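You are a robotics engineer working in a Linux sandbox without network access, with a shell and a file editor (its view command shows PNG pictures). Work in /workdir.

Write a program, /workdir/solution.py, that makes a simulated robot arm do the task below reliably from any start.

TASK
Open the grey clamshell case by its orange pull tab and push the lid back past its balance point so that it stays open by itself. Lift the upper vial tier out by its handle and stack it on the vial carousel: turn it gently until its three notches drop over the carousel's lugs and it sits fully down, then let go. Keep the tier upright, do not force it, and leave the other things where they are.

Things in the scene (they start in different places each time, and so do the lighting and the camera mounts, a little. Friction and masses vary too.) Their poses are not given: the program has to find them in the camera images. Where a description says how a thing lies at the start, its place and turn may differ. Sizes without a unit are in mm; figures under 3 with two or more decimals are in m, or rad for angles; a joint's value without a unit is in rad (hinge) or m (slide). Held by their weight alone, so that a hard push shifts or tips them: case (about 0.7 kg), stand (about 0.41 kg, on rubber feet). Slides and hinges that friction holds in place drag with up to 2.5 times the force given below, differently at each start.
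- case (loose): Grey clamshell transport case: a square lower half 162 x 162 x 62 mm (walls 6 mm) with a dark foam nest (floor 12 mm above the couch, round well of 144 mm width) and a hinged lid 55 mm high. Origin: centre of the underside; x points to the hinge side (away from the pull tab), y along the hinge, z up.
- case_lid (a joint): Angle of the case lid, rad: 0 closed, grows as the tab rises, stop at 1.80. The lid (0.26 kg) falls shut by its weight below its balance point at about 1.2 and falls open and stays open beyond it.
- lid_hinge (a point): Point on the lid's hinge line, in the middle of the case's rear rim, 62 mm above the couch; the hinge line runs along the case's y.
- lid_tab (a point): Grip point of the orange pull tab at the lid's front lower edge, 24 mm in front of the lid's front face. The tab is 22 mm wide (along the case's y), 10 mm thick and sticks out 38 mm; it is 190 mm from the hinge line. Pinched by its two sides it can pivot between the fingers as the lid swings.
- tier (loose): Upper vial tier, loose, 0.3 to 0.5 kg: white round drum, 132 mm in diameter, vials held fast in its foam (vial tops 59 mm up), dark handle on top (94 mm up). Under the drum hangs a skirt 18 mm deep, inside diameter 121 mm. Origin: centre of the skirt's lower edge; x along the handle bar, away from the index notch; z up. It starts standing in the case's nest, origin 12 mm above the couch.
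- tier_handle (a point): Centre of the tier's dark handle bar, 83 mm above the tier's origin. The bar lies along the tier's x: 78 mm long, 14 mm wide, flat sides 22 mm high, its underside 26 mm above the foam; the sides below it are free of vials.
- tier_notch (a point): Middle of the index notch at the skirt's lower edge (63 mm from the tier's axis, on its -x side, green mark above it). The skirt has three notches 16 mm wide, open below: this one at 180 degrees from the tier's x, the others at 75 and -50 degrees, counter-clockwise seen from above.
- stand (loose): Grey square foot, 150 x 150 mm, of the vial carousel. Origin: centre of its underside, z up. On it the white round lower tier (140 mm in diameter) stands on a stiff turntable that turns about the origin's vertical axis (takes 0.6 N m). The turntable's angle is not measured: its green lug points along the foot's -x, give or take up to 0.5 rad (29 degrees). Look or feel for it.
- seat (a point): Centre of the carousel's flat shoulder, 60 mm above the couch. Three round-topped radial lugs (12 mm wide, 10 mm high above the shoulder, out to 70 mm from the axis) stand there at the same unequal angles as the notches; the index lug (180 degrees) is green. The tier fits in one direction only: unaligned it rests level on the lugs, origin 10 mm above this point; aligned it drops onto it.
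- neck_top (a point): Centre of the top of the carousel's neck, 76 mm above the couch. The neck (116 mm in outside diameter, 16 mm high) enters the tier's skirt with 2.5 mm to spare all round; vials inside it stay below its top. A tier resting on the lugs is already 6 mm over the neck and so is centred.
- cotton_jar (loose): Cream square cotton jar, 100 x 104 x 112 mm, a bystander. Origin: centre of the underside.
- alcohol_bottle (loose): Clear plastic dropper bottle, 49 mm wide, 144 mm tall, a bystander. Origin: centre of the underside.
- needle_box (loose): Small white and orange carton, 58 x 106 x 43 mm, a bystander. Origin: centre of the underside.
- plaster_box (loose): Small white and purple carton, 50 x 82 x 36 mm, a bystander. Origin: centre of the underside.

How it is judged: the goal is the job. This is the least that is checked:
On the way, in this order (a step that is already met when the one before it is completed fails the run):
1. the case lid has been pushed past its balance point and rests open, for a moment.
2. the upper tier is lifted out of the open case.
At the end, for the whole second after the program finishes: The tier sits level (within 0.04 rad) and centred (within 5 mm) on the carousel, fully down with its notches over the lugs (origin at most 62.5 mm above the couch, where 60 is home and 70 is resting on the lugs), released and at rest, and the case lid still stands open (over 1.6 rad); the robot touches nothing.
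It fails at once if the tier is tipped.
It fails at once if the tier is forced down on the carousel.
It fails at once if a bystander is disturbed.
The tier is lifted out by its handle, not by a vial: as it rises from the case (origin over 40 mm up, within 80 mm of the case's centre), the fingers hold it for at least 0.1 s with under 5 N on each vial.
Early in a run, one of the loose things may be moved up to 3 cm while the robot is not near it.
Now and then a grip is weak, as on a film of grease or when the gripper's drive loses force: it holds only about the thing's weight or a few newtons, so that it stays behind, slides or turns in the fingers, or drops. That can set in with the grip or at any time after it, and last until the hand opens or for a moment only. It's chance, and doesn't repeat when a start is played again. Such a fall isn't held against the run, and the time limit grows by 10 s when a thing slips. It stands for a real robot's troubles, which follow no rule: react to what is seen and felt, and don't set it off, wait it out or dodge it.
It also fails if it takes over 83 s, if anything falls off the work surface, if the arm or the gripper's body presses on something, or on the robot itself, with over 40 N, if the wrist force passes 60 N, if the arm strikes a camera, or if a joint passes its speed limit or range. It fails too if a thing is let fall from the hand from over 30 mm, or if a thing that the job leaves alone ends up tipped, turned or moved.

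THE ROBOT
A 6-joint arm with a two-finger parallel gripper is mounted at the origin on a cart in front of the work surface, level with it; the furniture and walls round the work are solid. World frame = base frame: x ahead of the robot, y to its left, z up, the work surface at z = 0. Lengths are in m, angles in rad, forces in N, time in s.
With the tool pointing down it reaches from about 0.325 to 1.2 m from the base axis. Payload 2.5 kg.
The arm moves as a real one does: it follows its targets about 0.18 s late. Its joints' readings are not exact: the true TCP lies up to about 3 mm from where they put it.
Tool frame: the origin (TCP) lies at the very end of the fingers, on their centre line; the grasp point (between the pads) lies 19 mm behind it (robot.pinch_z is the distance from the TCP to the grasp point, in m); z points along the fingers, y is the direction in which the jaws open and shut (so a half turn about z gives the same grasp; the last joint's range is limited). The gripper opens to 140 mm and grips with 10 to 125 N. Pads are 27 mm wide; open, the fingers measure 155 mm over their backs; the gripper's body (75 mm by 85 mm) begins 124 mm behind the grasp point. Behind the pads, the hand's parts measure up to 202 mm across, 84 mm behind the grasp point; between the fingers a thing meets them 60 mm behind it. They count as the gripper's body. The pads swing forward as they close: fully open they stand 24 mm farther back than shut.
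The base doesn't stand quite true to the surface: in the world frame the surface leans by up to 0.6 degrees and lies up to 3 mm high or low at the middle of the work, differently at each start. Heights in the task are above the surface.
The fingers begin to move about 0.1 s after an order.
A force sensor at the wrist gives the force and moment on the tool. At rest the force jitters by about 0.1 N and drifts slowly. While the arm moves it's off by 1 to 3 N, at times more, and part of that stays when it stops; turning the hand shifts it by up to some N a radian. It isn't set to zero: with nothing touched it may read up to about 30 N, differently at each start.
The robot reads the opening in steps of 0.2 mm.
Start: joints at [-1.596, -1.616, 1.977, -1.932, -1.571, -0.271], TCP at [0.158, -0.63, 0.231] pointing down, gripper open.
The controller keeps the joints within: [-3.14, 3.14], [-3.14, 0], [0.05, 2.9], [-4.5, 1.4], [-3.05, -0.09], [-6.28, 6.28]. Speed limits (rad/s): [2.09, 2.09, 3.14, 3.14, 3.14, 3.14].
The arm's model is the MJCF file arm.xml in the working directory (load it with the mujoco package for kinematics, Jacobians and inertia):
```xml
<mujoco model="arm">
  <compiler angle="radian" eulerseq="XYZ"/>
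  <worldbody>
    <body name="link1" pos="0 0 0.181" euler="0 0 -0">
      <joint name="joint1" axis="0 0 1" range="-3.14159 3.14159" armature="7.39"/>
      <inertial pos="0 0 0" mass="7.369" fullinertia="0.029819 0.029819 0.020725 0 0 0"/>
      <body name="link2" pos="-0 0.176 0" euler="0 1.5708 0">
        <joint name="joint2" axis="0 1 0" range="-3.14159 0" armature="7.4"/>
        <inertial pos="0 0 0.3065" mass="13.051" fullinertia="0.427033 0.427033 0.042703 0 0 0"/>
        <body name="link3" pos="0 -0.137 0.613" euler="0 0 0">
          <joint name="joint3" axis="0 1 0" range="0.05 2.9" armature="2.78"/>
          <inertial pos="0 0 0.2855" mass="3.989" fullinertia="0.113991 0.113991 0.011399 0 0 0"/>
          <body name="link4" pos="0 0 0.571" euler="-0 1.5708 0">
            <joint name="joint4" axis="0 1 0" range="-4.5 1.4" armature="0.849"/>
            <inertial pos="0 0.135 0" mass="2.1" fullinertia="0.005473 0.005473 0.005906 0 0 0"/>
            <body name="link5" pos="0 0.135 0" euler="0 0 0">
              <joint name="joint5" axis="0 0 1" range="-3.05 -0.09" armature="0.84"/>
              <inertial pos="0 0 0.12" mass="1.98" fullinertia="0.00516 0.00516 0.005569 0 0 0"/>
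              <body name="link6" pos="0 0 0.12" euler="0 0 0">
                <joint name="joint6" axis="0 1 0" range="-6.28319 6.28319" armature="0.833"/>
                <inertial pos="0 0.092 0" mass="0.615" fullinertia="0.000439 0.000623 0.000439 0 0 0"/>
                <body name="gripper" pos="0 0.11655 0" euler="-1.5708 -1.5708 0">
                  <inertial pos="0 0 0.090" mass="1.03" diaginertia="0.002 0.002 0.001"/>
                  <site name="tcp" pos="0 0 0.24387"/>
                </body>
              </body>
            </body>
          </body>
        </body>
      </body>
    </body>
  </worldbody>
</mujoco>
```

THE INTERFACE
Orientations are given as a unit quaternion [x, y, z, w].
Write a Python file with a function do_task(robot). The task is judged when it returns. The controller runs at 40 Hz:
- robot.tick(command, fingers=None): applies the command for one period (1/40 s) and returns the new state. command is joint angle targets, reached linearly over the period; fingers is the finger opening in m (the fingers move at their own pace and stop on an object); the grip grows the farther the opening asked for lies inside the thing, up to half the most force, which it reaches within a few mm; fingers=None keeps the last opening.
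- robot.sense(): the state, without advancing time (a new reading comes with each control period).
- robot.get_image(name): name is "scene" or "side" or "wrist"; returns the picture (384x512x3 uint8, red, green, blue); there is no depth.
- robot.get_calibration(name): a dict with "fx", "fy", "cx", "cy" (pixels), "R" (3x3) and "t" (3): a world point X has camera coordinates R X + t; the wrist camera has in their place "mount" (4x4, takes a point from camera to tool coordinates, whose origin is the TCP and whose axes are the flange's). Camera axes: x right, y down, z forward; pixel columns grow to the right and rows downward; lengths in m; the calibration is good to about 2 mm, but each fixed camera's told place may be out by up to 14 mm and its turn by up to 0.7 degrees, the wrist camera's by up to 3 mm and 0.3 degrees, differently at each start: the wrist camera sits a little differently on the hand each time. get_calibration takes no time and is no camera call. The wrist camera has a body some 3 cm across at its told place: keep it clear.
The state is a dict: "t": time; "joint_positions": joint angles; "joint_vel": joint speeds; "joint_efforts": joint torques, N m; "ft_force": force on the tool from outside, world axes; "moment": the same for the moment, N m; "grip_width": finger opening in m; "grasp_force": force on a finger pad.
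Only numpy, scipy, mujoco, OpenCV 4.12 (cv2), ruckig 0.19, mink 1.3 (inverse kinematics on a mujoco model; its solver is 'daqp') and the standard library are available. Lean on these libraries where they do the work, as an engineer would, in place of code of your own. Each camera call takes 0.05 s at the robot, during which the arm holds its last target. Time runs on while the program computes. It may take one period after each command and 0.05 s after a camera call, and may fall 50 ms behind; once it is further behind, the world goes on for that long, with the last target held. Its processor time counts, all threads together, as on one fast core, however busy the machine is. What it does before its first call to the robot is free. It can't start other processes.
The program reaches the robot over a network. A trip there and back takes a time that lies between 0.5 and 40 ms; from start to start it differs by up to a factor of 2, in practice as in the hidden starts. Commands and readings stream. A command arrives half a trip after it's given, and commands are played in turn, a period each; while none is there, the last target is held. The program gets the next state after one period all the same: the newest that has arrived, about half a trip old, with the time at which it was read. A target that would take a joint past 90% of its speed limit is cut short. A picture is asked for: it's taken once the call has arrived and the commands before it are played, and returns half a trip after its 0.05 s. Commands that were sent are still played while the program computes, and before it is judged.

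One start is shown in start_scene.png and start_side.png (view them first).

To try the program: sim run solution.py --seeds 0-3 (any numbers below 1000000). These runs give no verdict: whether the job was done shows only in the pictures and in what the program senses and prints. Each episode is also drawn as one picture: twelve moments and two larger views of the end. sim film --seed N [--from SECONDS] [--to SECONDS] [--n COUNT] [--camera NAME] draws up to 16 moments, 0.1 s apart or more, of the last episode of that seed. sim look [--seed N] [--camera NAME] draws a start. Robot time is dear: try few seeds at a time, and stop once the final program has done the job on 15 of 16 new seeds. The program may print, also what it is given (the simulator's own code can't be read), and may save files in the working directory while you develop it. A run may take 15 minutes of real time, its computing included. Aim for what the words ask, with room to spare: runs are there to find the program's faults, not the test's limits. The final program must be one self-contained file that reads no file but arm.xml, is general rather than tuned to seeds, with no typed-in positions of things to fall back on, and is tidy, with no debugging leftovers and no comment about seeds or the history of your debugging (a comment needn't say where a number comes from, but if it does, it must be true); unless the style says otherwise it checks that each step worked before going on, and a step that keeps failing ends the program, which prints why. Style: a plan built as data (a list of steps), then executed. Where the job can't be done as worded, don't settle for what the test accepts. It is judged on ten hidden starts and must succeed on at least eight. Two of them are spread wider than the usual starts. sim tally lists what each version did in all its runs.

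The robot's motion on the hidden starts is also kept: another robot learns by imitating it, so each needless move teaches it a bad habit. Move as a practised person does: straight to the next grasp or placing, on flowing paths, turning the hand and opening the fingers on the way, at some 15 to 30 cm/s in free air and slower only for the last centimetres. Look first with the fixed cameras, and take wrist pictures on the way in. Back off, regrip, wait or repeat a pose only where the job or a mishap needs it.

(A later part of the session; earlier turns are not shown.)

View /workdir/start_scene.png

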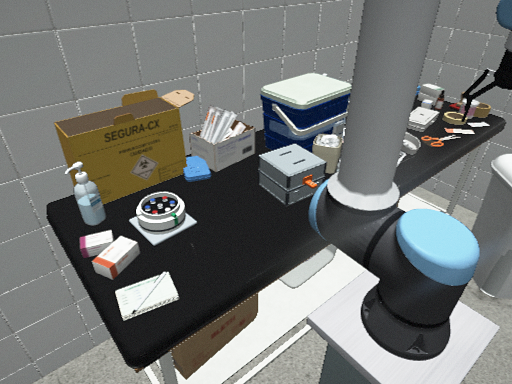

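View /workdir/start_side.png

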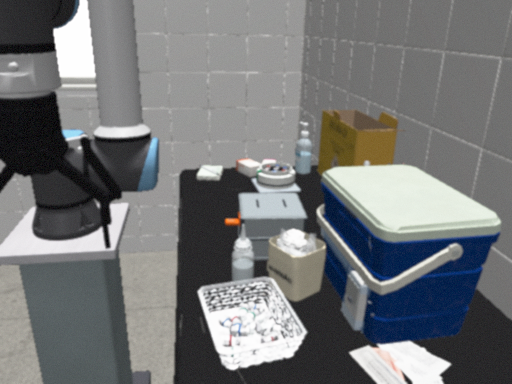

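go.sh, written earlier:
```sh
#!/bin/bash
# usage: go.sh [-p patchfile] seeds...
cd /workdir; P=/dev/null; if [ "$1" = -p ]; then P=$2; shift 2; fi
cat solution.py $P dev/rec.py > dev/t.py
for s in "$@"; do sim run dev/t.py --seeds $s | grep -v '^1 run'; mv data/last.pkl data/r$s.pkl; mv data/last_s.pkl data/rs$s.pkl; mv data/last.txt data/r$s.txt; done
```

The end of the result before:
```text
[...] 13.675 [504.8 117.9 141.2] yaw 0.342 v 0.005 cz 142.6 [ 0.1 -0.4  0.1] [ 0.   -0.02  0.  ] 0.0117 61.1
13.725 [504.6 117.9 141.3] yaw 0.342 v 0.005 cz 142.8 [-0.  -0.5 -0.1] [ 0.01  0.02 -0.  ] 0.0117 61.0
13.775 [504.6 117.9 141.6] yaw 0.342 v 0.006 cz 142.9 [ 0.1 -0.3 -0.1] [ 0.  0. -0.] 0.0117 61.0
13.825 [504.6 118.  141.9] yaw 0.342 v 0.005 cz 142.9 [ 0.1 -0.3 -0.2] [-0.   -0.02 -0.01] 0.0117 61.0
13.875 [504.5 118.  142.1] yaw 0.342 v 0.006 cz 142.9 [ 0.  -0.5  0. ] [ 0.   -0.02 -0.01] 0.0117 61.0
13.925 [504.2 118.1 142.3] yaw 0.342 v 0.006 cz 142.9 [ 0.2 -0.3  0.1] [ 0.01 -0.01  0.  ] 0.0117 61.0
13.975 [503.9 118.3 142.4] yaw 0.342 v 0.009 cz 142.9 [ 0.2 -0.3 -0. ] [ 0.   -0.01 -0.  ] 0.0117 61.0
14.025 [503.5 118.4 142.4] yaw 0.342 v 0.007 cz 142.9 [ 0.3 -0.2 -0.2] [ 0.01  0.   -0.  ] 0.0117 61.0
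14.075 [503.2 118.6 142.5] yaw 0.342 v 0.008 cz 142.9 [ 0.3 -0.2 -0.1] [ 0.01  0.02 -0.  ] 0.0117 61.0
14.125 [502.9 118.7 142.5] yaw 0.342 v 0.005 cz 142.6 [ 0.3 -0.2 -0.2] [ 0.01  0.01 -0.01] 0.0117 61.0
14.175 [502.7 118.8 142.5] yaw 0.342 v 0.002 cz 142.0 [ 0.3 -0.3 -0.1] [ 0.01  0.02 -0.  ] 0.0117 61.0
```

```bash
cd /workdir; PYTHONPATH=dev python - <<'E'
from ed import Ed
with Ed() as rep:
    i=rep.s.index("    def blocked():");j=rep.s.index('    raise StepFailed("the notches')
    rep.s=rep.s[:i]+'''    arm.guard, arm.fingers = None, HANDLE_CAGE
    arm.pause(0.25)
    middle, free = arm.goal, arm.wrench[5]
    for turn in (0.18, -0.18, 0.5, -0.5):
        arm.glide(middle + pose(yaw=turn), speed=0.04, accel=0.2)
        while arm.strokes:
            if dropped():
                arm.stop_short()
                return
            if arm.wait(lambda: np.sign(turn) * (free - arm.wrench[5]) > LUG_TORQUE, 0.1):
                arm.stop_short()
'''+rep.s[j:]
    rep("LUG_TORQUE = 0.45  # a turn that meets this moment is pushing on the lugs","LUG_TORQUE = 0.4  # a turn that meets this moment is pushing against a lug")
    rep("arm.wait(lambda: False, 0.25)","arm.pause(0.25)")
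    rep("    def arrive(self,","    def pause(self, seconds):\n        self.wait(lambda: False, seconds)\n\n    def arrive(self,")
    rep("""        for _ in range(2):
            arm.tick()
        arm.base[2] -= 0.001""","""        arm.pause(2 * DT)
        arm.base[2] -= 0.001""")
    rep("0.008, 0.05, 0.003, 0.003])","0.008, 0.05, 0.0, 0.0])")
    i=rep.s.index("TIER_CAPS =");j=rep.s.index("LID_SLOTS =")
    rep.s=rep.s[:i]+'''TIER_CAPS = Caps("rbbrb", np.array([[-0.0263, -0.0378, 0.057], [0.0263, -0.0378, 0.057], [0.0482, 0.0, 0.057],
                                    [0.0263, 0.0378, 0.057], [-0.0482, 0.0, 0.057]]), 0.008)
'''+rep.s[j:]
E
cat > dev/mkdrop.sh <<'E'
# name, step, condition, opening
cat > /workdir/dev/p_$1.py <<X

_st={'step':None,'t0':None,'job':None}
def _w2(st):
    f=st.act
    def g(job): _st['step']=st.name;_st['job']=job; return f(job)
    st.act=g
for _s in PLAN:_w2(_s)
_tk=Arm.tick
def _tick(arm):
    job=_st['job'];t=arm.state['t']
    if _st['t0'] is None and _st['step']=='$2' and ($3): _st['t0']=t;print('inject',t,arm.hand)
    r=arm.robot
    if _st['t0'] is not None and t<_st['t0']+${5:-0.25}:
        o=r.tick; r.tick=lambda q,f:o(q,max(f,$4))
        try:_tk(arm)
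        finally: del r.tick
    else:_tk(arm)
Arm.tick=_tick
X
E
bash dev/mkdrop.sh l1 'swing lid' 'arm.hand[2]>0.09' 0.026; bash dev/mkdrop.sh l2 'swing lid' 'arm.hand[2]>0.19' 0.026;bash dev/mkdrop.sh l3 'swing lid' 'arm.hand[2]>0.232' 0.026
dev/go.sh -p dev/p_a.py 12;dev/go.sh -p dev/p_l1.py 15; dev/go.sh -p dev/p_l2.py 16; dev/go.sh -p dev/p_l3.py 17; for s in 15 16 17; do sed -n '/swing lid/,/grip handle/p' data/r$s.txt; done
```

```text
seed 12: ran (17.55 s)
  peaks (forces smoothed over 0.04 s; joint_speed as a share of its limit): {'wrist_N': 9.72, 'joint_speed': 0.33}
  printed:
    Done: the tier is seen 1.9 mm off centre, -0.9 mm above the seat
seed 12 drawn, picture: /workdir/pics/film_35_12.png
seed 15: ran (21.48 s)
  peaks (forces smoothed over 0.04 s; joint_speed as a share of its limit): {'wrist_N': 12.31, 'joint_speed': 0.31}
  printed:
    inject 5.4583 [ 0.4196 -0.1953  0.0903  0.0823  0.0009  0.0006]
    5.9 s, swing lid: the tab slipped out
    Done: the tier is seen 0.9 mm off centre, -1.0 mm above the seat
seed 15 drawn, picture: /workdir/pics/film_36_15.png
seed 16: ran (22.42 s)
  peaks (forces smoothed over 0.04 s; joint_speed as a share of its limit): {'wrist_N': 8.68, 'joint_speed': 0.33}
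  printed:
    inject 6.425 [ 0.559  -0.1086  0.1921 -0.0768  0.0004  0.0003]
    6.8 s, swing lid: the tab slipped out
    Done: the tier is seen 0.8 mm off centre, -1.2 mm above the seat
seed 16 drawn, picture: /workdir/pics/film_37_16.png
seed 17: ran (17.32 s)
  peaks (forces smoothed over 0.04 s; joint_speed as a share of its limit): {'wrist_N': 8.43, 'joint_speed': 0.52}
  printed:
    inject 6.3667 [ 0.6242  0.0994  0.2337 -0.0708  0.0002 -0.0002]
    6.8 s, swing lid: the tab slipped out
    Done: the tier is seen 0.9 mm off centre, -1.1 mm above the seat
seed 17 drawn, picture: /workdir/pics/film_38_17.png
swing lid t=4.81
reach tab t=6.08
  im5 t=6.97 case  n=2 ok=1 [ 523.2 -185.    -1.2   75.4    0.4    0.1] cam [ 0.1  0.2 -0.3 -0.  -0.  -0.5 -2.5]
  im6 t=7.58 case  n=2 ok=1 [ 523.5 -185.    -1.2   75.3    0.3    0.1] cam [ 0.1  0.2 -0.3 -0.1 -0.1 -0.3 -3. ]
pinch tab t=8.36
swing lid t=8.63
leave lid t=11.08
reach handle t=11.79
  im8 t=12.33 tier  n=3 ok=1 [ 522.1 -182.9    9.3  -34.2    0.8    0.1] cam [ 0.1  0.3 -0.6 -0.1 -0.  -0.2 -3.1]
  im9 t=12.62 tier  n=3 ok=1 [ 522.5 -182.9    9.3  -34.7    1.2   -0. ] cam [ 0.1  0.3 -0.5 -0.1 -0.   0.3 -3.3]
grip handle t=13.35
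swing lid t=5.20
  im5 t=8.04 case  n=2 ok=1 [ 609.6 -112.5    5.2  -75.7    0.     0.1] cam [-0.1 -0.1  1.3 -0.4 -0.2  0.1  1.3]
reach tab t=8.04
  im6 t=8.32 case  n=2 ok=1 [ 609.6 -112.4    5.   -72.4   -0.4    0.1] cam [-0.1 -0.1  1.3 -0.3 -0.3 -0.3  1.4]
  im6 t=8.32 stand n=5 ok=1 [674.9 149.2   2.  368.3   1.1  -2.9] cam [-0.3 -0.1  1.7 -0.6 -1.1 -0.4  1.4]
  im7 t=9.02 case  n=2 ok=1 [ 609.5 -111.9    4.6  -72.4   -0.3    0.1] cam [-0.3 -0.1  1.7 -0.6 -1.2 -0.3  0.9]
pinch tab t=9.79
swing lid t=10.07
leave lid t=12.52
  im8 t=13.22 stand n=5 ok=1 [675.6 149.3   2.4 366.6   1.1  -4.2] cam [-0.3 -0.2  1.8 -0.7 -1.5 -0.3  0.9]
reach handle t=13.22
  im9 t=13.76 tier  n=3 ok=1 [ 610.5 -113.6   15.7 -313.2    0.     0.2] cam [-0.3 -0.1  1.6 -0.7 -1.4 -0.3  0.9]
  im9 t=13.76 stand n=5 ok=1 [674.9 149.1   2.9 366.9   1.2  -4.8] cam [-0.3 -0.1  1.6 -0.8 -1.5 -0.4  1.8]
  im10 t=14.04 tier  n=3 ok=1 [ 610.4 -113.6   16.  -312.7    0.5    0.3] cam [-0.3 -0.2  1.7 -0.8 -1.5 -0.4  2. ]
  im10 t=14.04 stand n=3 ok=1 [674.8 149.1   2.9 367.    1.6  -4.9] cam [-0.3 -0.2  1.7 -0.8 -1.6 -0.4  2.4]
grip handle t=14.77
swing lid t=4.74
leave lid t=8.20
  im5 t=8.28 stand n=5 ok=1 [ 593.7 -134.3    2.6  550.7   -4.     1.6] cam [ 0.7  0.7  1.7 -1.7  0.1 -2.8  2.9]
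reach handle t=8.28
  im6 t=8.84 tier  n=3 ok=1 [ 605.7  100.8   15.3 -367.2   -3.7    0.3] cam [ 0.7  0.7  1.7 -1.7  0.1 -2.7  2.9]
  im6 t=8.84 stand n=5 ok=1 [ 593.8 -134.1    2.7  551.1   -4.3    2. ] cam [ 0.7  0.6  1.7 -1.7  0.1 -2.5  3.4]
  im7 t=9.12 tier  n=3 ok=1 [ 605.8  101.    15.5 -367.    -3.3    0.6] cam [ 0.7  0.6  1.7 -1.7  0.1 -2.6  3.3]
  im7 t=9.12 stand n=5 ok=1 [ 593.7 -133.9    2.7  550.9   -4.9    2.5] cam [ 0.7  0.6  1.7 -1.9 -0.1 -2.6  3.3]
grip handle t=9.85
```

```bash
cd /workdir; bash dev/mkdrop.sh t1 'carry tier' 'np.linalg.norm((arm.hand-job.known["tier"])[:2])>0.004' 0.02 0.4
bash dev/mkdrop.sh t2 'carry tier' 'np.linalg.norm((arm.hand-job.known["tier"])[:2])>0.13' 0.02 0.4
bash dev/mkdrop.sh t3 'carry tier' 'np.linalg.norm((arm.hand-job.known["stand"])[:2])<0.035' 0.02 0.4
bash dev/mkdrop.sh t4 'lift tier' 'arm.hand[2]>0.09' 0.0145 0.07
dev/go.sh -p dev/p_t1.py 0;dev/go.sh -p dev/p_t2.py 1; dev/go.sh -p dev/p_t3.py 3; dev/go.sh -p dev/p_t4.py 4; for s in 0 1 3 4; do echo == $s; sed -n '/lift tier/,$p' data/r$s.txt|cut -c1-90; done
```

```text
seed 0: ran (21.88 s)
  peaks (forces smoothed over 0.04 s; joint_speed as a share of its limit): {'wrist_N': 8.57, 'joint_speed': 0.4}
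  printed:
    inject 10.8167 [ 0.5565  0.1398  0.1657 -0.1535 -0.0015 -0.0002]
    11.4 s, carry tier: the tier slipped out
    Done: the tier is seen 1.5 mm off centre, -0.4 mm above the seat
seed 0 drawn, picture: /workdir/pics/film_39_0.png
seed 1: ran (25.52 s)
  peaks (forces smoothed over 0.04 s; joint_speed as a share of its limit): {'wrist_N': 12.91, 'joint_speed': 0.3}
  printed:
    9.2 s, lift tier: the grip on the tier is giving way
    inject 14.3833 [ 0.5147 -0.0371  0.1712  0.317   0.0026 -0.0014]
    15.0 s, carry tier: the tier slipped out
    Done: the tier is seen 0.9 mm off centre, -0.8 mm above the seat
seed 1 drawn, picture: /workdir/pics/film_40_1.png
seed 3: stopped at 11.62 s: the force at the wrist passed 60 N (11.62 s)
  peaks (forces smoothed over 0.04 s; joint_speed as a share of its limit): {'wrist_N': 65.29, 'joint_speed': 0.33}
  printed:
    inject 11.1917 [ 0.5982  0.173   0.1686 -0.0748 -0.009   0.0037]
seed 3 drawn, picture: /workdir/pics/film_41_3.png
seed 4: stopped at 11.40 s: the force at the wrist passed 60 N (11.4 s)
  peaks (forces smoothed over 0.04 s; joint_speed as a share of its limit): {'wrist_N': 61.37, 'joint_speed': 0.37}
  printed:
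    inject 10.4 [ 0.5872  0.171   0.0918 -0.2608  0.0005 -0.0012]
    10.5 s, lift tier: the grip on the tier is giving way
seed 4 drawn, picture: /workdir/pics/film_42_4.png
== 0
lift tier t=9.76
  im7 t=10.52 held  n=3 ok=1 [  0.1  -0.  -62.9   1.3   0.9  -0. ] cam [-0.3  0.   1.8  1.
carry tier t=10.52
  im8 t=11.16 stand n=5 ok=1 [ 569.6 -158.3    2.   -23.3   -1.9    6.2] cam [-0.4  0.   1
  im9 t=11.42 stand n=5 ok=1 [ 569.7 -158.1    2.1  -23.4   -1.9    6.7] cam [-0.4 -0.1  1
  im10 t=12.56 tier  n=5 ok=1 [557.  148.4  16.2 269.5  -1.3 -17.7] cam [-0.4 -0.1  1.7  1
  im10 t=12.56 tier  n=5 ok=1 [556.6 149.4  15.9 269.9   0.3  -7.8] cam [-0.1 -0.1  1.7  0
reach handle t=13.51
  im11 t=13.97 tier  n=3 ok=1 [555.9 145.3  16.  270.9   0.6  -7.7] cam [-0.1 -0.1  1.7  0
  im11 t=13.97 stand n=4 ok=1 [ 571.7 -157.9    2.1  -23.2   -2.4    8.5] cam [-0.2 -1.8  
grip handle t=14.72
lift tier t=14.97
  im12 t=15.73 held  n=3 ok=1 [  0.1   0.1 -63.4   2.1   1.2   0. ] cam [-0.2 -1.8  1.4  1
carry tier t=15.73
  im13 t=16.37 held  n=3 ok=1 [  0.    0.1 -63.4   2.2   2.4   0. ] cam [-0.2 -1.7  1.4  1
  im13 t=16.37 stand n=5 ok=1 [ 571.7 -158.     2.   -23.4   -2.8    8.2] cam [-0.2 -1.7  
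  im14 t=16.63 held  n=3 ok=1 [ -0.1   0.1 -63.3   2.3   3.3  -0.2] cam [-0.2 -1.7  1.4  1
  im14 t=16.63 stand n=5 ok=1 [ 571.9 -158.     2.1  -23.1   -3.1    8. ] cam [-0.3 -1.7  
  im15 t=16.89 held  n=3 ok=1 [ -0.1   0.1 -63.3   2.5   4.1  -0.4] cam [-0.3 -1.7  1.5  0
  im15 t=16.89 stand n=5 ok=1 [ 571.9 -158.     2.2  -23.1   -3.4    8. ] cam [-0.4 -1.6  
  im16 t=17.18 held  n=3 ok=1 [ -1.2  -0.2 -63.4   1.3  22.9  -1. ] cam [-0.3 -1.6  1.5  1
lower tier t=17.91
  im17 t=19.44 held  n=3 ok=1 [ -2.6  -0.2 -67.5   1.2  41.5  -1.7] cam [-0.3 -1.6  1.5  1
turn tier in t=19.44
let go t=19.44
  im18 t=20.58 tier  n=3 ok=1 [ 570.2 -158.2   61.9  -24.6   16.     6.3] cam [-0.3 -1.6  
== 1
lift tier t=8.72
  im7 t=9.23 held  n=3 ok=1 [ -0.4   0.2 -71.7   2.1   1.2  -1.1] cam [ 2.7  0.5 -1.9  0.1
  im8 t=12.12 tier  n=3 ok=1 [ 538.  -171.7   16.3  286.9    3.5   -3.2] cam [ 2.8  0.5 -1
reach handle t=12.12
grip handle t=12.44
lift tier t=12.69
  im9 t=13.45 held  n=3 ok=1 [ -0.1   0.1 -64.3   1.1   0.9  -0.4] cam [ 3.   0.5 -1.8  0.
carry tier t=13.45
  im10 t=14.38 held  n=3 ok=1 [ -0.1   0.1 -64.2   1.3   1.7  -0.8] cam [ 3.   0.6 -1.8  0
  im10 t=14.38 stand n=3 ok=1 [492.9 198.4   2.7 375.4   0.3  -0. ] cam [ 2.9  0.5 -1.5  0
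  im11 t=14.57 held  n=3 ok=1 [ -0.2   0.1 -64.5   1.3   2.4  -1.1] cam [ 3.   0.5 -1.5  0
  im11 t=14.57 stand n=5 ok=1 [492.9 198.3   3.1 376.2   2.1   0.6] cam [ 3.   0.6 -1.5  0
  im12 t=14.86 stand n=5 ok=1 [492.7 199.    3.3 377.    2.3   0.7] cam [ 3.   0.7 -1.4  0
  im13 t=16.14 tier  n=4 ok=1 [503.   20.1   4.1 319.4   3.4  35.8] cam [ 3.   0.6 -1.5  0
  im13 t=16.14 tier  n=4 ok=1 [503.7  17.4   1.4 319.7  -0.    4.1] cam [ 2.9  0.7 -1.6  0
reach handle t=16.97
  im14 t=17.43 tier  n=3 ok=1 [502.4  19.9   2.2 321.5  -0.8   5.1] cam [ 2.7  0.6 -1.6  0
  im14 t=17.43 stand n=5 ok=1 [492.8 199.5   3.1 377.1   2.9  -0.4] cam [ 2.7  0.5 -1.6  0
grip handle t=18.18
lift tier t=18.43
  im15 t=19.22 held  n=3 ok=1 [ -0.2   0.1 -64.6   1.5   0.8  -0.7] cam [ 2.8  0.6 -1.7  0
  im15 t=19.22 stand n=5 ok=1 [492.8 199.6   3.2 377.    2.9  -0. ] cam [ 2.8  0.5 -1.7  0
carry tier t=19.22
  im16 t=19.62 held  n=3 ok=1 [ -0.2   0.  -64.6   1.6   1.6  -1.2] cam [ 2.9  0.5 -1.7  0
  im16 t=19.62 stand n=5 ok=1 [492.8 199.6   3.2 377.1   2.9   0.1] cam [ 2.9  0.5 -1.7  0
  im17 t=19.91 held  n=3 ok=1 [ -0.2   0.  -64.6   1.7   2.4  -1.6] cam [ 2.9  0.6 -1.7  0
  im17 t=19.91 stand n=4 ok=1 [492.9 199.6   3.4 377.1   3.    0.2] cam [ 2.9  0.5 -1.7  0
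  im18 t=20.22 held  n=3 ok=1 [ -0.2   0.  -64.6   1.7   3.3  -1.9] cam [ 2.9  0.6 -1.7  0
lower tier t=20.94
  im19 t=23.08 held  n=3 ok=1 [ -0.2  -0.  -64.6   1.8   4.2  -2.2] cam [ 3.   0.6 -1.7  0
turn tier in t=23.08
let go t=23.08
  im20 t=24.22 tier  n=3 ok=1 [492.2 199.7  62.7 377.    5.4  -0.1] cam [ 3.   0.6 -1.8  0
== 3
lift tier t=9.12
  im7 t=9.88 held  n=3 ok=1 [  0.4   0.1 -62.4   1.5   0.5  -0.7] cam [ 0.5  0.5  0.7  0.2
carry tier t=9.88
  im8 t=10.36 held  n=3 ok=1 [  0.4   0.1 -62.4   1.5   1.2  -1.1] cam [ 0.5  0.5  0.7  0.
  im8 t=10.36 stand n=3 ok=1 [600.1 205.    1.3 -83.1  -7.6   1.8] cam [ 0.5  0.6  0.8  0.
  im9 t=10.61 held  n=3 ok=1 [  0.3   0.1 -62.5   1.6   2.   -1.4] cam [ 0.5  0.6  0.8 -0.
  im9 t=10.61 stand n=5 ok=1 [600.2 205.1   1.4 -83.5  -8.2   2.6] cam [ 0.6  0.6  0.8  0.
  im10 t=10.87 held  n=3 ok=1 [  0.3   0.1 -62.5   1.5   2.8  -1.7] cam [ 0.6  0.6  0.8  0
  im10 t=10.87 stand n=4 ok=1 [600.3 205.1   1.2 -83.2  -8.    2.4] cam [ 0.5  0.7  0.8  0
  im11 t=11.14 held  n=3 ok=1 [  0.3   0.1 -62.5   1.4   3.5  -2. ] cam [ 0.5  0.7  0.8  0
== 4
lift tier t=9.90
  im7 t=10.58 held  n=3 ok=1 [  0.1   0.  -63.1   2.3   0.8  -0.5] cam [ 0.6  1.1  1.1  0.
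```

```bash
cd /workdir; python dev/tr.py 3 11.1 12 1; echo; python dev/tr.py 4 10.3 11.5 1; echo; python dev/tr.py 0 16.7 19.6 3; echo; python dev/tr.py 1 8.8 12.4 4; sim film --seed 3 --from 11.1 --to 11.6 --n 6 --camera wrist
```

```text
11.167 [598.2 168.4 168.6] yaw -0.074 v 0.193 cz 168.7 [0. 0. 0.] [0. 0. 0.] 0.0117 61.0
11.192 [598.2 173.  168.6] yaw -0.075 v 0.178 cz 168.5 [ 0.4 -0.4  0.3] [-0.18 -0.01  0.  ] 0.0117 61.0
11.217 [598.2 177.3 168.5] yaw -0.076 v 0.166 cz 168.3 [ 0.1 -1.1  1.3] [-0.15 -0.   -0.01] 0.0117 61.0
11.242 [598.2 181.2 168.5] yaw -0.077 v 0.150 cz 168.0 [-0.4 -0.3  0.5] [-0.13 -0.   -0.  ] 0.0117 61.0
11.267 [598.2 184.8 168.4] yaw -0.078 v 0.136 cz 167.5 [-0.1 -0.7 -0.1] [-0.12  0.    0.  ] 0.0117 61.0
11.292 [598.2 188.  168.3] yaw -0.079 v 0.120 cz 166.9 [-0.2 -0.8  0.1] [-0.12  0.   -0.  ] 0.0117 61.0
11.317 [598.2 190.8 168.1] yaw -0.080 v 0.104 cz 166.0 [-0.4 -1.1  3.8] [-0.23  0.03 -0.  ] 0.0157 0.0
11.342 [598.3 193.2 168. ] yaw -0.081 v 0.090 cz 164.9 [ 0.3 -1.   5.3] [-0.23 -0.01  0.  ] 0.0192 0.0
11.367 [598.4 195.3 167.8] yaw -0.081 v 0.077 cz 163.6 [ 0.5 -0.9  5.7] [-0.25 -0.01  0.  ] 0.0198 0.0
11.392 [598.5 197.1 167.5] yaw -0.082 v 0.066 cz 162.2 [ 0.2 -1.4  5.2] [-0.26 -0.01 -0.  ] 0.0200 0.0
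11.417 [598.6 198.5 167. ] yaw -0.082 v 0.057 cz 160.7 [ 0.3 -1.2  5.2] [-0.24 -0.    0.  ] 0.0200 0.0
11.442 [598.6 199.8 166.3] yaw -0.083 v 0.052 cz 159.1 [-0.1 -1.1  5. ] [-0.28 -0.01  0.  ] 0.0200 0.0
11.467 [598.6 200.8 165.5] yaw -0.083 v 0.050 cz 157.4 [-0.1 -1.5  4.9] [-0.3  -0.01  0.  ] 0.0200 0.0
11.492 [598.6 201.5 164.6] yaw -0.083 v 0.049 cz 155.7 [-0.3 -1.6  4.9] [-0.31  0.01  0.  ] 0.0200 0.0
11.517 [598.7 202.1 163.5] yaw -0.084 v 0.035 cz 154.0 [-3.2 -5.7 19.8] [-2.03  1.26  0.01] 0.0200 8.3
11.542 [599.  202.5 162.8] yaw -0.084 v 0.032 cz 152.4 [-8.2 -8.9 37.9] [-3.28  3.22 -0.02] 0.0200 16.7
11.567 [599.6 202.7 162.3] yaw -0.084 v 0.031 cz 150.8 [-14.1 -10.8  54.2] [-4.21  5.46 -0.09] 0.0200 24.5
11.592 [600.2 203.  161.8] yaw -0.084 v 0.031 cz 149.3 [-20.4 -13.   71. ] [-5.08  7.88 -0.16] 0.0200 32.7

10.300 [587.1 171.   82.8] yaw -0.261 v 0.069 cz 99.3 [0. 0. 0.] [0. 0. 0.] 0.0119 61.3
10.325 [587.1 171.   84.6] yaw -0.261 v 0.080 cz 103.1 [-0.  -0.1 -0.4] [ 0.   -0.01  0.  ] 0.0119 61.3
10.350 [587.1 171.   86.8] yaw -0.261 v 0.091 cz 107.1 [ 0.   0.1 -0.5] [ 0.   -0.01  0.  ] 0.0119 61.3
10.375 [587.1 171.   89.1] yaw -0.261 v 0.102 cz 111.2 [-0.2 -0.1 -0.6] [ 0.   -0.01  0.01] 0.0119 61.3
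10.400 [587.2 171.   91.8] yaw -0.261 v 0.112 cz 115.4 [-0.3  0.3  0. ] [-0.    0.    0.01] 0.0119 61.3
10.425 [587.2 171.   94.7] yaw -0.261 v 0.120 cz 119.6 [-0.2  0.1 -0.1] [-0.   -0.01  0.  ] 0.0119 61.3
10.450 [587.2 171.   97.8] yaw -0.261 v 0.127 cz 124.0 [0.1 0.3 0.1] [-0. -0. -0.] 0.0119 61.3
10.475 [587.3 171.  101.1] yaw -0.261 v 0.137 cz 128.3 [ 0.  -0.2  0.2] [ 0.   -0.01  0.01] 0.0119 61.3
10.500 [587.3 171.  104.6] yaw -0.261 v 0.143 cz 132.5 [-0.4 -0.3  0.1] [ 0.01 -0.01  0.  ] 0.0119 61.3
10.525 [587.4 171.  108.3] yaw -0.261 v 0.152 cz 136.7 [-0.6  0.2  1.1] [ 0.05  0.03 -0.  ] 0.0140 2.0
10.608 [587.7 171.  120.4] yaw -0.261 v 0.123 cz 136.7 [-1.5 -0.  -0.3] [0.07 0.38 0.01] 0.0107 54.0
10.633 [587.6 171.  123.2] yaw -0.261 v 0.110 cz 136.6 [-0.3 -0.5  1.6] [ 0.01 -0.06  0.01] 0.0105 61.0
10.658 [587.8 171.  125.8] yaw -0.261 v 0.094 cz 136.5 [ 0.1 -0.1  2.4] [ 0. -0.  0.] 0.0105 61.0
10.683 [587.8 171.  127.9] yaw -0.261 v 0.077 cz 136.3 [-0.  -0.1  2.6] [-0.   -0.05  0.  ] 0.0105 61.0
10.708 [587.8 171.  129.6] yaw -0.261 v 0.061 cz 135.9 [ 0.3 -0.1  2. ] [ 0.01 -0.03 -0.  ] 0.0105 61.0
10.733 [587.8 171.  130.9] yaw -0.261 v 0.045 cz 135.3 [ 0.  -0.5  1.6] [ 0.   -0.01  0.  ] 0.0105 61.0
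10.758 [587.8 171.  131.9] yaw -0.261 v 0.034 cz 134.4 [-0.1 -0.2  1.6] [ 0.01 -0.    0.01] 0.0105 61.0
10.783 [587.7 171.  132.6] yaw -0.261 v 0.023 cz 133.3 [-0.1 -0.2  1.4] [-0.   -0.01  0.  ] 0.0105 61.0
10.808 [587.7 171.  133. ] yaw -0.261 v 0.013 cz 131.9 [ 0.1 -0.3  1.6] [-0. -0.  0.] 0.0105 61.0
10.833 [587.7 171.  133.2] yaw -0.261 v 0.002 cz 130.3 [ 0.1 -0.1  1.7] [0.   0.01 0.  ] 0.0105 61.0
10.858 [587.7 171.  133.2] yaw -0.261 v 0.009 cz 128.4 [ 0.1 -0.   1.8] [-0.   -0.02  0.  ] 0.0105 61.0
10.883 [587.6 171.  132.8] yaw -0.261 v 0.020 cz 126.3 [-0.2  0.1  1.9] [0.01 0.01 0.  ] 0.0105 61.0
10.908 [587.6 171.  132.2] yaw -0.261 v 0.029 cz 124.0 [-0.1  0.2  1.9] [ 0. -0. -0.] 0.0105 61.0
10.933 [587.6 171.  131.4] yaw -0.261 v 0.040 cz 121.6 [0.3 0.4 1.6] [ 0.02 -0.01 -0.01] 0.0105 61.0
10.958 [587.6 171.  130.3] yaw -0.261 v 0.048 cz 119.2 [0.5 0.1 1.8] [ 0.   -0.02 -0.  ] 0.0105 61.0
10.983 [587.6 171.  129. ] yaw -0.261 v 0.057 cz 116.7 [0.6 0.4 1.7] [ 0.   -0.01  0.  ] 0.0105 61.0
11.008 [587.6 171.  127.5] yaw -0.261 v 0.063 cz 114.2 [0.1 0.3 1.8] [-0.   -0.01  0.  ] 0.0105 61.0
11.033 [587.6 171.  125.8] yaw -0.261 v 0.072 cz 111.7 [0.4 0.1 2.1] [-0.   -0.01  0.  ] 0.0105 61.0
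11.058 [587.6 171.  123.9] yaw -0.261 v 0.077 cz 109.2 [0.1 0.5 1.7] [ 0.   -0.01  0.01] 0.0105 61.0
11.083 [587.5 171.  122. ] yaw -0.261 v 0.080 cz 106.7 [0.3 0.3 1.9] [-0.   -0.02  0.01] 0.0105 61.0
11.108 [587.5 171.  119.9] yaw -0.261 v 0.083 cz 104.2 [0.  0.  1.3] [ 0.01 -0.01  0.01] 0.0105 61.0
11.133 [587.5 171.  117.7] yaw -0.261 v 0.089 cz 101.7 [0.  0.2 1.7] [-0. -0. -0.] 0.0105 61.0
11.158 [587.5 171.  115.5] yaw -0.261 v 0.091 cz 99.2 [ 0.2 -0.   1.6] [ 0.01 -0.01 -0.  ] 0.0105 61.0
11.183 [587.5 171.  113.2] yaw -0.261 v 0.093 cz 96.7 [ 0.1 -0.5  1. ] [ 0.   -0.01 -0.  ] 0.0105 61.0
11.208 [587.5 171.  110.8] yaw -0.261 v 0.093 cz 94.3 [-0.1 -0.2  1.3] [ 0.   -0.01  0.  ] 0.0105 61.0
11.233 [587.5 171.  108.5] yaw -0.261 v 0.096 cz 92.0 [-0.2  0.1  1.4] [ 0.   -0.01  0.  ] 0.0105 61.0
11.258 [587.5 171.  106.1] yaw -0.261 v 0.095 cz 89.9 [-0.   0.4  1.1] [ 0.01 -0.02 -0.  ] 0.0105 61.0
11.283 [587.5 171.  103.7] yaw -0.261 v 0.094 cz 87.9 [-0.1 -0.1  1.1] [ 0.01 -0.01 -0.  ] 0.0105 61.0
11.308 [587.4 171.  101.4] yaw -0.261 v 0.094 cz 86.1 [-0.1  0.   0.8] [ 0.   -0.01  0.  ] 0.0105 61.0
11.333 [587.4 171.   99.1] yaw -0.261 v 0.090 cz 84.6 [-0.1 -0.3  0.5] [-0.   -0.02  0.01] 0.0105 61.0
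11.358 [587.4 171.   96.8] yaw -0.261 v 0.087 cz 83.5 [-0.4  0.1  0.8] [ 0.01  0.   -0.  ] 0.0105 60.9
11.383 [588.1 171.   95.5] yaw -0.261 v 0.058 cz 82.5 [-6.7  0.3 77.8] [-0.38  2.81 -0.03] 0.0105 68.0

16.708 [555.1   3.9 172. ] yaw 0.132 v 0.252 cz 171.7 [0. 0. 0.] [0. 0. 0.] 0.0117 61.7
16.783 [556.  -15.8 171.7] yaw 0.113 v 0.272 cz 171.5 [ 0.1 -0.9  0.1] [-0.06 -0.01  0.01] 0.0117 61.7
16.917 [558.8 -53.3 171.3] yaw 0.077 v 0.268 cz 171.1 [ 1.  -3.6 -0.7] [-0.58 -0.09 -0.  ] 0.0117 61.6
16.992 [560.5 -72.9 171.1] yaw 0.058 v 0.264 cz 170.9 [ 0.8 -1.5  0.1] [-0.1   0.    0.01] 0.0117 61.7
17.067 [562.6 -92.4 171. ] yaw 0.039 v 0.257 cz 170.8 [ 0.6 -2.6  0.2] [-0.22 -0.02  0.  ] 0.0117 61.6
17.208 [ 566.5 -124.6  170.6] yaw 0.008 v 0.182 cz 170.5 [ 1.  -3.2 -0.2] [-0.45 -0.07  0.01] 0.0119 55.4
17.283 [ 568.  -136.5  170.5] yaw -0.004 v 0.140 cz 169.9 [ 0.3 -1.9 -0.8] [-0.35  0.1   0.01] 0.0115 56.7
17.358 [ 569.1 -145.6  170.2] yaw -0.012 v 0.103 cz 167.8 [ 0.5 -2.5  0. ] [-0.34 -0.03  0.  ] 0.0113 61.8
17.433 [ 570.  -151.7  169.3] yaw -0.018 v 0.067 cz 164.1 [ 0.6 -2.3 -0.1] [-0.32 -0.03  0.01] 0.0113 61.8
17.508 [ 570.5 -155.3  167.3] yaw -0.022 v 0.050 cz 159.3 [ 0.7 -2.  -0.2] [-0.28 -0.02  0.01] 0.0113 61.8
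17.583 [ 570.8 -157.2  164.2] yaw -0.023 v 0.052 cz 154.3 [ 0.7 -1.2 -0.2] [-0.2   0.01  0.01] 0.0113 61.8
17.658 [ 570.9 -158.1  160.2] yaw -0.024 v 0.056 cz 149.9 [ 0.2 -0.9  0. ] [-0.18  0.04  0.01] 0.0113 61.8
17.733 [ 570.9 -158.5  155.9] yaw -0.025 v 0.056 cz 147.0 [ 0.2 -0.7 -0.2] [-0.15  0.05  0.02] 0.0113 61.8
17.808 [ 570.9 -158.6  152. ] yaw -0.025 v 0.048 cz 145.8 [ 0.5 -1.  -0.2] [-0.14  0.06  0.02] 0.0113 61.8
17.883 [ 570.8 -158.7  149.1] yaw -0.025 v 0.031 cz 145.6 [ 0.7 -0.7 -0.6] [-0.13  0.07  0.01] 0.0113 61.8
17.958 [ 570.8 -158.7  147.3] yaw -0.025 v 0.018 cz 145.0 [ 0.2 -1.   0.7] [-0.27  0.31  0.  ] 0.0113 61.9
18.033 [ 570.8 -158.7  146.1] yaw -0.025 v 0.014 cz 144.2 [-0.1 -1.4  0.8] [-0.29  0.51  0.02] 0.0113 61.9
18.108 [ 570.8 -158.8  145.1] yaw -0.025 v 0.013 cz 143.4 [-0.3 -1.3  0.9] [-0.31  0.59  0.02] 0.0113 61.9
18.183 [ 570.8 -158.8  144.3] yaw -0.025 v 0.011 cz 142.6 [-0.4 -1.5  0.6] [-0.32  0.63  0.01] 0.0113 61.9
18.258 [ 570.8 -158.8  143.4] yaw -0.025 v 0.010 cz 141.7 [-0.7 -1.6  0.8] [-0.33  0.65  0.02] 0.0113 61.9
18.333 [ 570.8 -158.8  142.6] yaw -0.025 v 0.011 cz 140.9 [-0.4 -1.8  0.9] [-0.34  0.65  0.01] 0.0113 61.9
18.408 [ 570.8 -158.8  141.8] yaw -0.025 v 0.010 cz 140.1 [-0.6 -1.8  0.9] [-0.34  0.66  0.01] 0.0113 61.9
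18.483 [ 570.8 -158.8  140.9] yaw -0.025 v 0.011 cz 139.3 [-0.4 -1.8  0.8] [-0.33  0.65  0.02] 0.0113 61.9
18.558 [ 570.8 -158.8  140.1] yaw -0.025 v 0.010 cz 138.4 [-0.8 -1.6  1.3] [-0.33  0.65  0.02] 0.0113 61.9
18.633 [ 570.8 -158.8  139.3] yaw -0.025 v 0.010 cz 137.6 [-0.6 -1.4  0.7] [-0.33  0.65  0.02] 0.0113 61.9
18.708 [ 570.8 -158.8  138.5] yaw -0.025 v 0.013 cz 136.8 [-0.6 -1.4  0.9] [-0.32  0.65  0.02] 0.0113 61.9
18.783 [ 570.8 -158.8  137.6] yaw -0.025 v 0.011 cz 136.0 [-0.6 -1.3  0.9] [-0.32  0.64  0.02] 0.0113 61.9
18.858 [ 570.8 -158.8  136.8] yaw -0.025 v 0.010 cz 135.1 [-0.6 -1.3  0.9] [-0.35  0.67  0.01] 0.0113 61.9
18.933 [ 570.8 -158.8  136. ] yaw -0.025 v 0.010 cz 134.3 [-0.6 -1.7  1.2] [-0.4   0.73 -0.01] 0.0113 62.0
19.008 [ 570.8 -158.8  135.2] yaw -0.025 v 0.012 cz 133.5 [-1.3 -2.1  1.7] [-0.46  0.91 -0.03] 0.0113 62.0
19.083 [ 570.8 -158.8  134.4] yaw -0.025 v 0.013 cz 132.7 [-1.8 -2.2  2.1] [-0.52  1.1  -0.03] 0.0113 62.1
19.158 [ 570.8 -158.9  133.6] yaw -0.025 v 0.012 cz 131.8 [-2.2 -2.1  2.2] [-0.57  1.24 -0.04] 0.0113 62.1
19.233 [ 570.7 -158.9  132.7] yaw -0.025 v 0.013 cz 131.0 [-2.3 -1.8  2. ] [-0.58  1.26 -0.03] 0.0113 62.0
19.308 [ 570.7 -158.8  131.9] yaw -0.025 v 0.012 cz 130.2 [-2.4 -2.   1.8] [-0.57  1.24 -0.03] 0.0113 62.1
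19.383 [ 571.  -158.9  131.4] yaw -0.025 v 0.003 cz 132.6 [-1.  -0.4  7.6] [ 0.04  1.02 -0.07] 0.0113 62.6
19.517 [ 570.7 -158.9  131.7] yaw -0.025 v 0.002 cz 131.6 [-0.  -2.   1.6] [-0.58  0.57 -0.03] 0.0113 62.0
19.592 [ 570.6 -158.8  131.6] yaw -0.025 v 0.006 cz 131.6 [ 0.6 -0.8  3.6] [-0.12  0.06  0.02] 0.0194 0.0

8.817 [ 539.5 -171.8   78.4] yaw 0.284 v 0.002 cz 78.1 [0. 0. 0.] [0. 0. 0.] 0.0117 63.0
8.917 [ 539.5 -171.7   78.5] yaw 0.284 v 0.006 cz 81.0 [  4.   -2.7 -11.9] [-0.99 -1.44  0.03] 0.0115 61.7
9.017 [ 538.7 -171.3   79.3] yaw 0.284 v 0.026 cz 88.5 [  2.7  -2.3 -17.8] [-0.7  -0.98  0.02] 0.0115 61.2
9.117 [ 538.6 -171.2   83.8] yaw 0.284 v 0.068 cz 100.9 [  2.7  -2.5 -15.5] [-0.73 -1.04  0.02] 0.0115 60.6
9.283 [ 539.  -171.4   98.8] yaw 0.284 v 0.080 cz 108.5 [  2.9  -1.3 -13.2] [-0.52 -0.97  0.02] 0.0115 37.8
9.383 [ 539.2 -171.5  104.3] yaw 0.284 v 0.033 cz 107.2 [  2.3  -1.7 -13.2] [-0.53 -0.97  0.02] 0.0117 29.4
9.483 [ 539.2 -171.5  106. ] yaw 0.284 v 0.001 cz 103.1 [  3.   -2.  -12.9] [-0.61 -1.02  0.02] 0.0117 25.7
9.583 [ 539.3 -171.5  104.8] yaw 0.284 v 0.026 cz 98.0 [ 2.3  0.  -8.2] [-0.03 -0.82  0.03] 0.0117 28.3
9.683 [ 539.3 -171.5  101.5] yaw 0.284 v 0.039 cz 94.4 [ 2.9 -0.5 -8. ] [-0.08 -0.85  0.02] 0.0117 32.8
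9.783 [ 539.3 -171.5   97.9] yaw 0.284 v 0.031 cz 93.5 [ 2.2 -1.  -7.6] [-0.2  -0.88  0.02] 0.0117 36.1
9.883 [ 539.2 -171.5   95.6] yaw 0.284 v 0.016 cz 93.0 [ 2.2 -0.8 -7.7] [-0.18 -0.85  0.02] 0.0117 38.1
9.983 [ 539.2 -171.5   94.2] yaw 0.284 v 0.011 cz 91.9 [ 2.3 -0.7 -8.7] [-0.19 -0.87  0.02] 0.0122 32.6
10.083 [ 539.2 -171.5   93. ] yaw 0.284 v 0.011 cz 90.8 [ 2.8 -0.9 -8.5] [-0.22 -0.88  0.02] 0.0122 31.7
10.183 [ 539.2 -171.5   91.9] yaw 0.284 v 0.011 cz 89.7 [ 2.7 -0.7 -8.1] [-0.21 -0.88  0.02] 0.0124 31.7
10.283 [ 539.2 -171.5   90.8] yaw 0.284 v 0.010 cz 89.0 [ 2.9 -1.2 -8.5] [-0.23 -0.89  0.02] 0.0124 31.7
10.383 [ 539.2 -171.5   89.9] yaw 0.284 v 0.010 cz 88.5 [ 2.8 -1.  -8.5] [-0.24 -0.88  0.02] 0.0124 31.7
10.483 [ 539.2 -171.5   89.3] yaw 0.284 v 0.007 cz 88.0 [ 2.9 -0.8 -8.2] [-0.24 -0.88  0.02] 0.0124 31.7
10.583 [ 539.2 -171.5   88.7] yaw 0.284 v 0.006 cz 87.5 [ 2.8 -0.6 -8.5] [-0.23 -0.88  0.03] 0.0124 31.7
10.683 [ 539.2 -171.5   88.2] yaw 0.284 v 0.005 cz 87.0 [ 2.7 -0.9 -8.4] [-0.22 -0.89  0.02] 0.0124 31.7
10.783 [ 539.2 -171.5   87.6] yaw 0.284 v 0.005 cz 86.5 [ 2.8 -0.6 -8.5] [-0.22 -0.89  0.02] 0.0124 31.7
10.883 [ 539.2 -171.5   87.1] yaw 0.284 v 0.005 cz 86.0 [ 3.  -0.8 -8.5] [-0.22 -0.88  0.02] 0.0126 31.7
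10.983 [ 539.2 -171.5   86.6] yaw 0.284 v 0.004 cz 85.5 [ 2.9 -0.8 -8.4] [-0.23 -0.88  0.02] 0.0126 31.7
11.083 [ 539.2 -171.5   86.1] yaw 0.284 v 0.006 cz 85.0 [ 2.7 -0.6 -8.3] [-0.22 -0.89  0.02] 0.0126 31.7
11.183 [ 539.2 -171.5   85.6] yaw 0.284 v 0.006 cz 84.5 [ 2.9 -0.7 -8.5] [-0.22 -0.88  0.02] 0.0126 31.7
11.283 [ 539.2 -171.5   85.1] yaw 0.284 v 0.004 cz 84.0 [ 2.8 -0.9 -8.6] [-0.22 -0.88  0.02] 0.0126 31.7
11.383 [ 539.2 -171.5   84.6] yaw 0.284 v 0.004 cz 83.5 [ 3.  -0.8 -8.5] [-0.22 -0.88  0.02] 0.0126 31.7
11.483 [ 539.2 -171.5   84.1] yaw 0.284 v 0.003 cz 83.0 [ 2.9 -0.9 -8.6] [-0.22 -0.88  0.02] 0.0126 31.7
11.583 [ 539.2 -171.5   83.6] yaw 0.284 v 0.006 cz 82.5 [ 2.9 -0.9 -8.6] [-0.22 -0.88  0.02] 0.0126 31.7
11.683 [ 539.2 -171.5   83.1] yaw 0.284 v 0.004 cz 82.0 [ 2.7 -1.1 -8.7] [-0.22 -0.88  0.02] 0.0126 31.7
11.783 [ 539.2 -171.5   82.6] yaw 0.284 v 0.006 cz 81.5 [ 2.8 -0.9 -8.9] [-0.23 -0.88  0.02] 0.0126 31.7
11.883 [ 539.2 -171.5   82.3] yaw 0.284 v 0.002 cz 82.5 [  4.3  -2.  -12.8] [-0.59 -1.42  0.02] 0.0128 31.3
11.983 [ 539.1 -171.5   82.4] yaw 0.284 v 0.001 cz 82.5 [  3.   -2.5 -12.4] [-0.7  -1.    0.02] 0.0150 0.0
12.142 [ 539.2 -171.5   82.5] yaw 0.284 v 0.001 cz 82.5 [  3.1  -2.6 -12. ] [-0.72 -1.03  0.02] 0.0449 0.0
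12.242 [ 539.2 -171.5   82.5] yaw 0.284 v 0.002 cz 81.9 [  3.1  -2.6 -11.8] [-0.72 -1.03  0.02] 0.0449 0.0
12.342 [ 539.1 -171.6   82.2] yaw 0.285 v 0.006 cz 80.7 [  3.3  -2.8 -11.8] [-0.72 -1.04  0.02] 0.0449 0.0
picture: /workdir/pics/part_1_3.png
```

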